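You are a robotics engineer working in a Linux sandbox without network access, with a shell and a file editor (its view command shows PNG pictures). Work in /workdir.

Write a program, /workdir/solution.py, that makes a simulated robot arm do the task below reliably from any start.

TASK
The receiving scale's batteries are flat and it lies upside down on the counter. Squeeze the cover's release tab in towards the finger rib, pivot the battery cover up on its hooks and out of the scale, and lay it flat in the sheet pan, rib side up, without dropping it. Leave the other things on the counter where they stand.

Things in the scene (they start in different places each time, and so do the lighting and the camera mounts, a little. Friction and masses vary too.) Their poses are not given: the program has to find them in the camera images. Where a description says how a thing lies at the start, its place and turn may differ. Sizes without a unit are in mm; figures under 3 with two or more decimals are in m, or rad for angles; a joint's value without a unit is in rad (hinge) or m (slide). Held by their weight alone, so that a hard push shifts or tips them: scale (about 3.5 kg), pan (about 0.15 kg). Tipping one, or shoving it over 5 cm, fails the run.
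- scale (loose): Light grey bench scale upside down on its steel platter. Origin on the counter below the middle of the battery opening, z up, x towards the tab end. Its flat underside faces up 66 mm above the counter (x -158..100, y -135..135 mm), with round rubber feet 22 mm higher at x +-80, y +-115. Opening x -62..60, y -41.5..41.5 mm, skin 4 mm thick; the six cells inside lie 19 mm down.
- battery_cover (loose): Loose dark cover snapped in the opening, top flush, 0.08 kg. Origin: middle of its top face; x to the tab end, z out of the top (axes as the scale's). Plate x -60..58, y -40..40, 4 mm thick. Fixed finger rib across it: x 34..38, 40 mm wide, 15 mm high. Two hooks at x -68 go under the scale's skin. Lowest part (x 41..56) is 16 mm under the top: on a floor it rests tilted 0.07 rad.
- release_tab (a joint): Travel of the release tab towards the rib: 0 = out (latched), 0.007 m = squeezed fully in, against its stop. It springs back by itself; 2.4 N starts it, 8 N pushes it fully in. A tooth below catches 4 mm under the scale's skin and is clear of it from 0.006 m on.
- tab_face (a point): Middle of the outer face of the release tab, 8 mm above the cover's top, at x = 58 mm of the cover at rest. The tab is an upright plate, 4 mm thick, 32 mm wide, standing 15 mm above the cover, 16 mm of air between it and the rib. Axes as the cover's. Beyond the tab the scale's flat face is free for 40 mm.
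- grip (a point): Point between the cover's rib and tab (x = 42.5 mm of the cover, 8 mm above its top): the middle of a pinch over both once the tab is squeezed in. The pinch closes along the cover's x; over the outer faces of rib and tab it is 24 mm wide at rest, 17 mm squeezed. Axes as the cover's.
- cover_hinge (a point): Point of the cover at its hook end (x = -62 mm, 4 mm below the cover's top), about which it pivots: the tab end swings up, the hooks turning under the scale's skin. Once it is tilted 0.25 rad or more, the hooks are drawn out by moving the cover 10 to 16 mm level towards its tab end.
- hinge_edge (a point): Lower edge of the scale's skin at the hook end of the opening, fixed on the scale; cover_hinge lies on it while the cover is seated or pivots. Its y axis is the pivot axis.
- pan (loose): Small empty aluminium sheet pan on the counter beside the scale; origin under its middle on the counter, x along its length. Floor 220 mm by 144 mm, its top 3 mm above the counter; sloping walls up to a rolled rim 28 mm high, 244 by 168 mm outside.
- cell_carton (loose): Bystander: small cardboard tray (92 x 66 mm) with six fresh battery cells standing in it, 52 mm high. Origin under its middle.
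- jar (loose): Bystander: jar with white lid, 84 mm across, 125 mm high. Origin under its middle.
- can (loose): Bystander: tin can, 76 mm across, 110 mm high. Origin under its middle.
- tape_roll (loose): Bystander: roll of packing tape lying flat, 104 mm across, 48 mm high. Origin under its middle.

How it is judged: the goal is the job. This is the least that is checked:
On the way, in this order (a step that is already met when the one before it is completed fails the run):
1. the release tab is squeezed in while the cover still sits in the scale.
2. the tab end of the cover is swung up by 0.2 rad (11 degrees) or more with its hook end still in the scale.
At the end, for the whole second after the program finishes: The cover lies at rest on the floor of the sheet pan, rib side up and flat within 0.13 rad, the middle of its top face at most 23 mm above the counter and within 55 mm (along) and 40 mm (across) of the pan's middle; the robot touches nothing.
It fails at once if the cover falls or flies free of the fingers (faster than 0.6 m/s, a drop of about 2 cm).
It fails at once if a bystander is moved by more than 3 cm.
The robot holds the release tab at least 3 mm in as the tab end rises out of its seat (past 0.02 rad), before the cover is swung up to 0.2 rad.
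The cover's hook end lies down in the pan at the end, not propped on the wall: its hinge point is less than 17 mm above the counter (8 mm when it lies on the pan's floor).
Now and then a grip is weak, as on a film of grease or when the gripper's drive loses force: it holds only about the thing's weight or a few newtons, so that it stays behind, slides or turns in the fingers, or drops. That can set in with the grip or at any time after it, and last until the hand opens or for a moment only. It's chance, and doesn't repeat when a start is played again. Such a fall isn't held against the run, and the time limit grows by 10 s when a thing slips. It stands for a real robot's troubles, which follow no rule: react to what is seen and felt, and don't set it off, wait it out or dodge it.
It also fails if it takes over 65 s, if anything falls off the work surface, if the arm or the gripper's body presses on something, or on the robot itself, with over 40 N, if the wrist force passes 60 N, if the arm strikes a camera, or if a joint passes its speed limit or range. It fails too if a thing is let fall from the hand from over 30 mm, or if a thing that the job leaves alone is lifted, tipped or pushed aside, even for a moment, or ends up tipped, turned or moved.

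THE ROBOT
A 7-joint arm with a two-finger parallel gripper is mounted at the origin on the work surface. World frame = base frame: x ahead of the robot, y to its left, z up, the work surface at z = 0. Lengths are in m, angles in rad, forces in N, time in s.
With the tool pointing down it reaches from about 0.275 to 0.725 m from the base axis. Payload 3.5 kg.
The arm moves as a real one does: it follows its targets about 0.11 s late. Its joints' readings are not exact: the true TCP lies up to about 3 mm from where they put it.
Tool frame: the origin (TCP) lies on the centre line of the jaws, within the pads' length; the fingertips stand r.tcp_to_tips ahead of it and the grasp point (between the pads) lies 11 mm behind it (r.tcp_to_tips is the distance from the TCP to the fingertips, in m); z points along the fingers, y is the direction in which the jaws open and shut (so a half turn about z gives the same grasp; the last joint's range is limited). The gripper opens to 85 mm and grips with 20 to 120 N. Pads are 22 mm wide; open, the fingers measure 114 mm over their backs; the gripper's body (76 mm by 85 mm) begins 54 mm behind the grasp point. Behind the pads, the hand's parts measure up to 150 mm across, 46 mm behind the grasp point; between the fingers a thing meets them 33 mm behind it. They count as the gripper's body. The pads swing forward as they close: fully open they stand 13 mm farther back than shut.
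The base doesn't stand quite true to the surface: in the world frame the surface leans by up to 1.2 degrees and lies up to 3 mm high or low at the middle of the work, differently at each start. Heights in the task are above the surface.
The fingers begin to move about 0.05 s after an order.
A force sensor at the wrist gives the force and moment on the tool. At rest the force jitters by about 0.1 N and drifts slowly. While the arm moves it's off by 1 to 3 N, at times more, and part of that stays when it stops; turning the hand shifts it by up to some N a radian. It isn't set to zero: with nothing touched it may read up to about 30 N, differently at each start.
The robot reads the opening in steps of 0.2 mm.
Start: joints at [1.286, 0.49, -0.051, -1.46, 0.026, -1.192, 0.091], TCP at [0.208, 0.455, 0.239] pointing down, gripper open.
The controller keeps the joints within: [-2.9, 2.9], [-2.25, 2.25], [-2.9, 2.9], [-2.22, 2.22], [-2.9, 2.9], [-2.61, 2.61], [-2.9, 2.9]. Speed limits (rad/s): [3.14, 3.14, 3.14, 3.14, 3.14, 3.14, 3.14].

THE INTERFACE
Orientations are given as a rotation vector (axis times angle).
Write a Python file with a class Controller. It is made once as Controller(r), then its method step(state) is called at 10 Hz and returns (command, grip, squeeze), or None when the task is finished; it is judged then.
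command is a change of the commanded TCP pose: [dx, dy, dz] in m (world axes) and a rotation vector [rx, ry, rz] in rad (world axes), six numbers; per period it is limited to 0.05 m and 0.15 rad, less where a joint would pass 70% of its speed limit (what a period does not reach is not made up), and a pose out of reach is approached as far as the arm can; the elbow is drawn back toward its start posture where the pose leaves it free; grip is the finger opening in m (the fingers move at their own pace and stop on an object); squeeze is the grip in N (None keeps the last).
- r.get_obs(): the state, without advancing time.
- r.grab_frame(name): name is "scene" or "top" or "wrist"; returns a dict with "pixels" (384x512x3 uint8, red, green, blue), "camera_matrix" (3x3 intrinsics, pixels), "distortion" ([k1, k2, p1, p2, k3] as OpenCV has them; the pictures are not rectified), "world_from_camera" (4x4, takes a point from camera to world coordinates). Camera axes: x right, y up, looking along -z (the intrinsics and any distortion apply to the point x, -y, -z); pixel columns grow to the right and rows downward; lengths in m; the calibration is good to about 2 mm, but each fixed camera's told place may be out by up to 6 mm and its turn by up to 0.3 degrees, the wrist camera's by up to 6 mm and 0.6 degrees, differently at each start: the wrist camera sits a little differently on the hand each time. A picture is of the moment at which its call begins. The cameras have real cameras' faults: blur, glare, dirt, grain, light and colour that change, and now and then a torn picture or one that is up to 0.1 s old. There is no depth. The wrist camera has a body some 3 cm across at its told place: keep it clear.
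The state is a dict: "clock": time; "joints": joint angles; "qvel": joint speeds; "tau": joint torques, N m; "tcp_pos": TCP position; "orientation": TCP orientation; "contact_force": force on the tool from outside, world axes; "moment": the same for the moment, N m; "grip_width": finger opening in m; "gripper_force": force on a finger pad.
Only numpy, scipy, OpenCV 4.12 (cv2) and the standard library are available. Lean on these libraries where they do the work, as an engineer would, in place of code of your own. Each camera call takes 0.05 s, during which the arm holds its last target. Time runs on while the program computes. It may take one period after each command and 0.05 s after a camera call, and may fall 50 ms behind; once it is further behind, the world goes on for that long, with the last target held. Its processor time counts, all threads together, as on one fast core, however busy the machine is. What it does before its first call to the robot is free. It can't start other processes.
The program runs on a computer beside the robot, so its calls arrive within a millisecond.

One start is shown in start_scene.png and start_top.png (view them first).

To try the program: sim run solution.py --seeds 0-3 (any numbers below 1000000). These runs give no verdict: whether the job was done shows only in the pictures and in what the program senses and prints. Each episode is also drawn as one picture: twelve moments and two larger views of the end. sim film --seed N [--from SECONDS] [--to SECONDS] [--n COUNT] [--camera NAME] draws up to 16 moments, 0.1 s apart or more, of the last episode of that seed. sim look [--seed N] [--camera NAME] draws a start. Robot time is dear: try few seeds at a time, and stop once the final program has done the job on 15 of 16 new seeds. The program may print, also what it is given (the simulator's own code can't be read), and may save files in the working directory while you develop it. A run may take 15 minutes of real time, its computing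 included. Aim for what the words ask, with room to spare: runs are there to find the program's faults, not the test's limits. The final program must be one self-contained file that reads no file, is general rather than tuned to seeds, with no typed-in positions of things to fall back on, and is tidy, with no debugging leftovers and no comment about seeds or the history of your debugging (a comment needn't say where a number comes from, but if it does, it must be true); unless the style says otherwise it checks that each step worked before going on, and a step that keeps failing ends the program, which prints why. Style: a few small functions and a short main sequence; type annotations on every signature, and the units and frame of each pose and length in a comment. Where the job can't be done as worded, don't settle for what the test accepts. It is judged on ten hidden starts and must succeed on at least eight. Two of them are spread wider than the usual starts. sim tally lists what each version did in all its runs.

View /workdir/start_scene.png

View /workdir/start_top.png

```bash
cd /workdir; ls -la; sim --help; sim run --help; sim look --help; sim film --help; nproc; python3 -c "import cv2,scipy,numpy;print(cv2.__version__,scipy.__version__,numpy.__version__)"
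```

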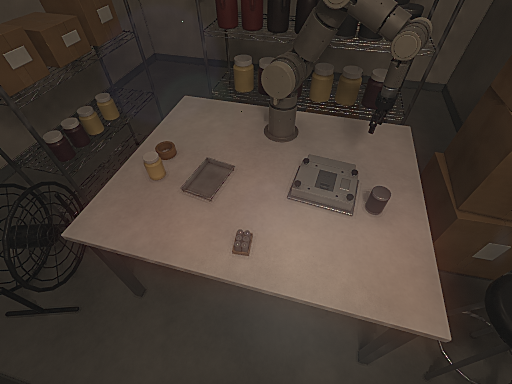

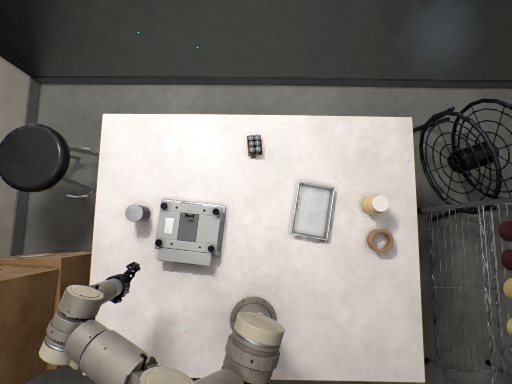

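```text
total 488
drwxr-xr-x  3 agent agent   4096 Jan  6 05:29 .
drwxr-xr-x 23 root  root    4096 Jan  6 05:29 ..
drwxr-xr-x  2 agent agent   4096 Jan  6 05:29 pics
-rw-r--r--  1 agent agent 234001 Jan  1  1970 start_scene.png
-rw-r--r--  1 agent agent 249093 Jan  1  1970 start_top.png
usage: sim [-h] {run,look,film,tally} ...

positional arguments:
  {run,look,film,tally}

options:
  -h, --help            show this help message and exit
usage: sim run [-h] [--seeds SEEDS] [--film] program

positional arguments:
  program

options:
  -h, --help     show this help message and exit
  --seeds SEEDS
  --film
usage: sim look [-h] [--seed SEED] [--camera CAMERA]

options:
  -h, --help       show this help message and exit
  --seed SEED
  --camera CAMERA
usage: sim film [-h] [--seed SEED] [--from START] [--to STOP] [--n N]
                [--camera CAMERA]

options:
  -h, --help       show this help message and exit
  --seed SEED
  --from START
  --to STOP
  --n N
  --camera CAMERA
4
4.12.0 1.16.1 2.3.5
```

```bash
cd /workdir; for s in 1 2 3 4 5 6; do sim look --seed $s --camera top; done; sim look --seed 1 --camera wrist; sim look --seed 1; ls -la pics; sim tally
```

```text
picture: /workdir/pics/look_1.png
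picture: /workdir/pics/look_2.png
picture: /workdir/pics/look_3.png
picture: /workdir/pics/look_4.png
picture: /workdir/pics/look_5.png
picture: /workdir/pics/look_6.png
picture: /workdir/pics/look_7.png
picture: /workdir/pics/look_8.png
total 2156
drwxr-xr-x 2 agent agent   4096 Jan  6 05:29 .
drwxr-xr-x 3 agent agent   4096 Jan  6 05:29 ..
-rw-r--r-- 1 agent agent 250082 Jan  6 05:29 look_1.png
-rw-r--r-- 1 agent agent 329729 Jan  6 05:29 look_2.png
-rw-r--r-- 1 agent agent 263586 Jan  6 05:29 look_3.png
-rw-r--r-- 1 agent agent 250375 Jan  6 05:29 look_4.png
-rw-r--r-- 1 agent agent 247751 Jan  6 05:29 look_5.png
-rw-r--r-- 1 agent agent 345808 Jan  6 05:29 look_6.png
-rw-r--r-- 1 agent agent 199291 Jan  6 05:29 look_7.png
-rw-r--r-- 1 agent agent 291115 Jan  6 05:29 look_8.png
no runs yet
```

```bash
cd /workdir; python3 -c "
import cv2,numpy as np
im=[cv2.imread(f'pics/look_{i}.png') for i in range(1,9)]
print([i.shape for i in im])
cv2.imwrite('m.png',np.vstack([np.hstack(im[0:3]),np.hstack(im[3:6]),np.hstack(im[6:8]+[im[0]*0])]))"
```

View /workdir/m.png

```text
[(384, 512, 3), (384, 512, 3), (384, 512, 3), (384, 512, 3), (384, 512, 3), (384, 512, 3), (384, 512, 3), (384, 512, 3)]
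```

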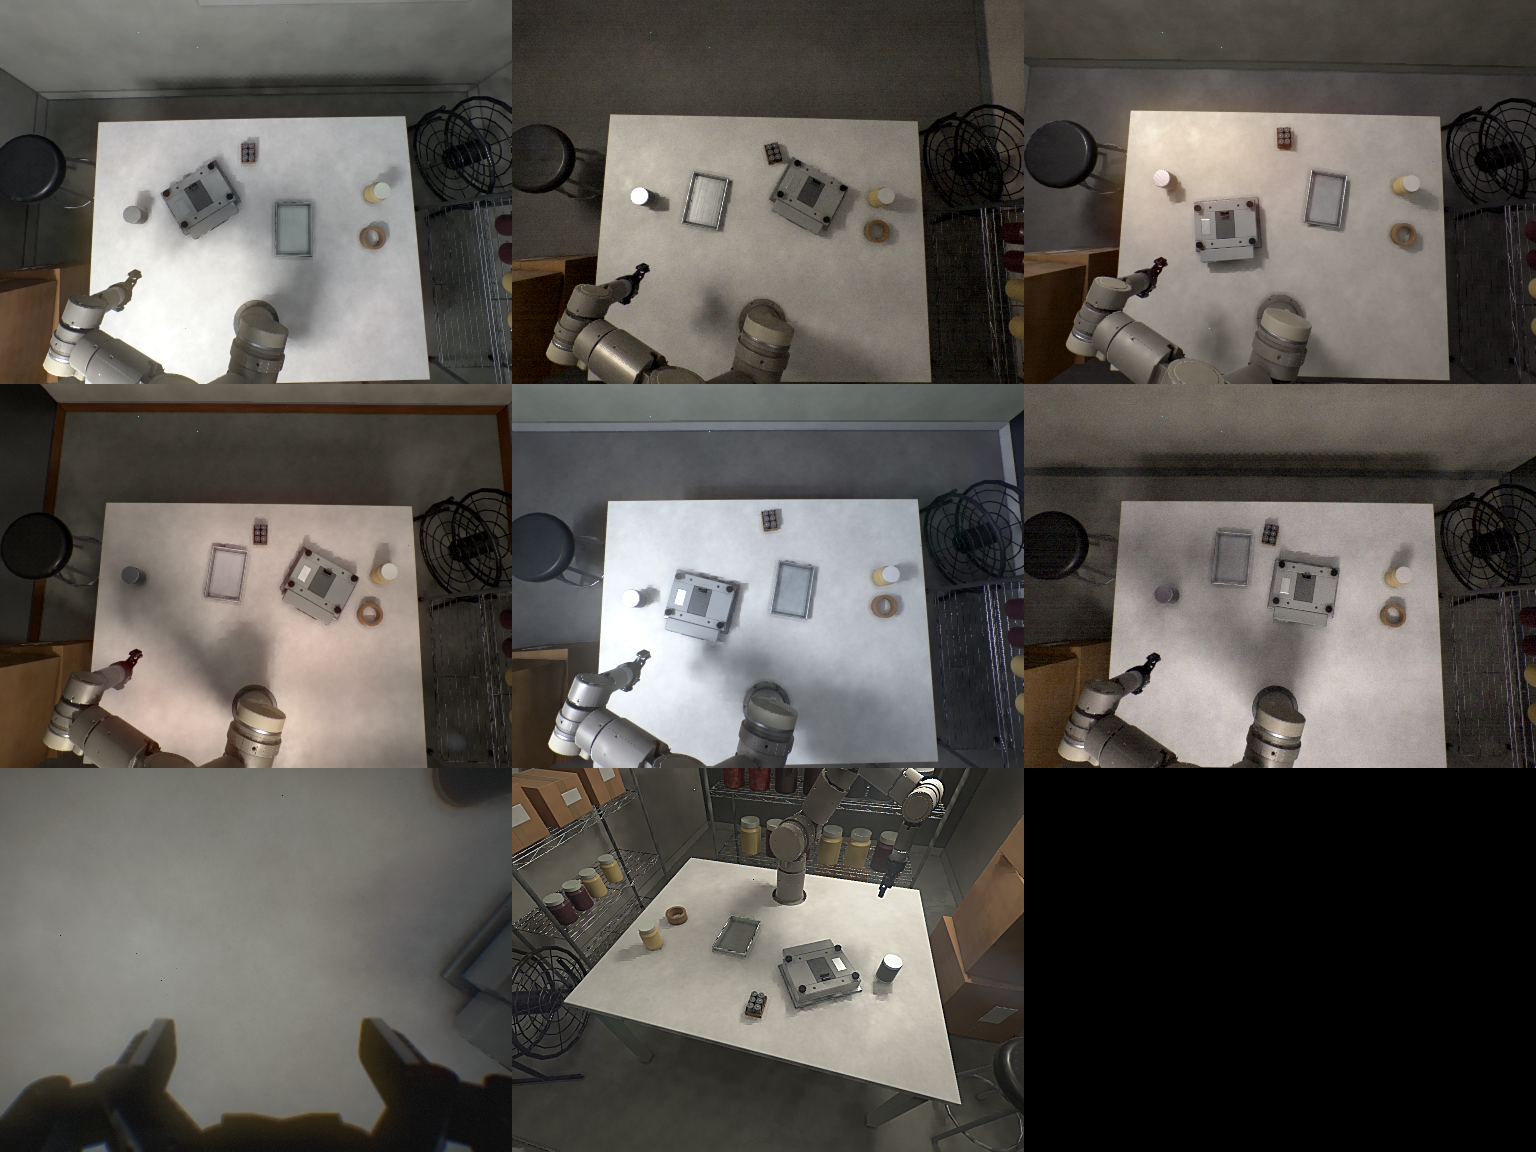

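```bash
cd /workdir; mkdir -p d; cat > probe0.py <<'E'
import numpy as np, pickle, os, time
class Controller:
    def __init__(s,r): s.r=r
    def step(s,st):
        f={n:s.r.grab_frame(n) for n in ("top","scene","wrist")}
        f['top2']=s.r.grab_frame('top')
        k=len([x for x in os.listdir('d') if x.startswith('p0_')])
        pickle.dump((st,f),open(f'd/p0_{time.time():.3f}.pk','wb'))
        np.set_printoptions(precision=4,suppress=True)
        print(st, s.r.tcp_to_tips, [a for a in dir(s.r) if a[0]!='_'])
        for n in f: print(n,{k:v for k,v in f[n].items() if k!='pixels'})
        return None
E
sim run probe0.py --seeds 0-1; ls d; sim tally
```

```text
seed 0: ran (1.5 s)
  peaks (forces smoothed over 0.04 s; joint_speed as a share of its limit): {'wrist_N': 0.05, 'joint_speed': 0.0}
  printed:
    {'clock': 0.0, 'joints': array([ 1.2864,  0.4899, -0.0489, -1.4602,  0.0267, -1.1923,  0.0911]), 'qvel': array([-0.001 , -0.0014, -0.0007,  0.    ,  0.0013,  0.0041,  0.0003]), 'tau': array([ -0.2565, -75.9388,  -7.716 ,  27.1064,  -1.9995,  -0.09  ,
             0.0448]), 'tcp_pos': array([0.2072, 0.4551, 0.239 ]), 'orientation': array([-2.6419, -1.6976,  0.0021]), 'contact_force': array([  8.8391,  17.2999, -28.9972]), 'moment': array([ 0.4006, -0.5116, -0.1844]), 'gripper_force': 0.0, 'grip_width': 0.085466} 0.008 ['Unreachable', 'get_obs', 'grab_frame', 'tcp_to_tips']
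    top {'camera_matrix': array([[313.048,   0.   , 253.236],
           [  0.   , 312.592, 189.604],
           [  0.   ,   0.   ,   1.   ]]), 'distortion': array([-0.0538,  0.0624,  0.0001,  0.0006, -0.0206]), 'world_from_camera': array([[-0.0073,  0.9909, -0.1346,  0.4043],
           [-0.9999, -0.0086, -0.0087, -0.0188],
           [-0.0098,  0.1345,  0.9909,  1.4229],
           [ 0.    ,  0.    ,  0.    ,  1.    ]])}
    scene {'camera_matrix': array([[263.6089,   0.    , 255.5   ],
           [  0.    , 263.6089, 191.5   ],
           [  0.    ,   0.    ,   1.    ]]), 'distortion': array([-0.0091,  0.0116,  0.    ,  0.    ,  0.    ]), 'world_from_camera': array([[-0.2891, -0.7348,  0.6136,  1.2895],
           [ 0.9571, -0.2338,  0.171 ,  0.2091],
           [ 0.0178,  0.6367,  0.7709,  0.9695],
           [ 0.    ,  0.    ,  0.    ,  1.    ]])}
    wrist {'camera_matrix': array([[314.368,   0.   , 249.524],
           [  0.   , 313.496, 193.508],
           [  0.   ,   0.   ,   1.   ]]), 'distortion': array([-0.0515,  0.0546, -0.0006,  0.0004, -0.0178]), 'world_from_camera': array([[ 0.9098,  0.3979,  0.1182,  0.2258],
           [-0.4151,  0.8734,  0.2547,  0.5244],
           [-0.0019, -0.2808,  0.9598,  0.3726],
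           [ 0.    ,  0.    ,  0.    ,  1.    ]])}
    top2 {'camera_matrix': array([[313.048,   0.   , 253.236],
           [  0.   , 312.592, 189.604],
           [  0.   ,   0.   ,   1.   ]]), 'distortion': array([-0.0538,  0.0624,  0.0001,  0.0006, -0.0206]), 'world_from_camera': array([[-0.0073,  0.9909, -0.1346,  0.4043],
           [-0.9999, -0.0086, -0.0087, -0.0188],
           [-0.0098,  0.1345,  0.9909,  1.4229],
           [ 0.    ,  0.    ,  0.    ,  1.    ]])}
seed 1: ran (1.5 s)
  peaks (forces smoothed over 0.04 s; joint_speed as a share of its limit): {'wrist_N': 0.05, 'joint_speed': 0.0}
  printed:
    {'clock': 0.0, 'joints': array([ 1.2866,  0.4899, -0.0488, -1.4602,  0.0267, -1.1923,  0.0911]), 'qvel': array([-0.0001, -0.0002,  0.0043,  0.0022,  0.0019,  0.0029,  0.0012]), 'tau': array([ -1.1899, -74.7738,  -7.9115,  27.3661,  -2.004 ,   0.0605,
             0.044 ]), 'tcp_pos': array([0.2071, 0.4552, 0.239 ]), 'orientation': array([-2.6417, -1.698 ,  0.0022]), 'contact_force': array([  2.6622, -16.2707,  -7.4713]), 'moment': array([-0.173 ,  0.0642, -0.2121]), 'gripper_force': 0.0, 'grip_width': 0.085466} 0.008 ['Unreachable', 'get_obs', 'grab_frame', 'tcp_to_tips']
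    top {'camera_matrix': array([[313.048,   0.   , 253.236],
           [  0.   , 312.592, 189.604],
           [  0.   ,   0.   ,   1.   ]]), 'distortion': array([-0.0538,  0.0624,  0.0001,  0.0006, -0.0206]), 'world_from_camera': array([[-0.0204,  0.992 , -0.1249,  0.4094],
           [-0.9998, -0.0204,  0.0009,  0.0089],
           [-0.0017,  0.1249,  0.9922,  1.4449],
           [ 0.    ,  0.    ,  0.    ,  1.    ]])}
    scene {'camera_matrix': array([[263.6089,   0.    , 255.5   ],
           [  0.    , 263.6089, 191.5   ],
           [  0.    ,   0.    ,   1.    ]]), 'distortion': array([-0.0091,  0.0116,  0.    ,  0.    ,  0.    ]), 'world_from_camera': array([[-0.251 , -0.7244,  0.642 ,  1.3076],
           [ 0.9679, -0.1938,  0.1598,  0.1973],
           [ 0.0086,  0.6615,  0.7499,  0.9157],
           [ 0.    ,  0.    ,  0.    ,  1.    ]])}
    wrist {'camera_matrix': array([[314.368,   0.   , 249.524],
           [  0.   , 313.496, 193.508],
           [  0.   ,   0.   ,   1.   ]]), 'distortion': array([-0.0515,  0.0546, -0.0006,  0.0004, -0.0178]), 'world_from_camera': array([[ 0.9099,  0.3977,  0.1182,  0.2256],
           [-0.4149,  0.8735,  0.2547,  0.5244],
           [-0.0019, -0.2808,  0.9598,  0.3726],
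           [ 0.    ,  0.    ,  0.    ,  1.    ]])}
    top2 {'camera_matrix': array([[313.048,   0.   , 253.236],
           [  0.   , 312.592, 189.604],
           [  0.   ,   0.   ,   1.   ]]), 'distortion': array([-0.0538,  0.0624,  0.0001,  0.0006, -0.0206]), 'world_from_camera': array([[-0.0204,  0.992 , -0.1249,  0.4094],
           [-0.9998, -0.0204,  0.0009,  0.0089],
           [-0.0017,  0.1249,  0.9922,  1.4449],
           [ 0.    ,  0.    ,  0.    ,  1.    ]])}
2 run
p0_1799213415.033.pk
p0_1799213415.994.pk
version 1, probe0.py: 2 runs, on seeds 0-1; peak wrist force 0 N, highest fall 0 mm, largest shift of a thing to be left alone 0 mm
The program as it stands hasn't run.
```

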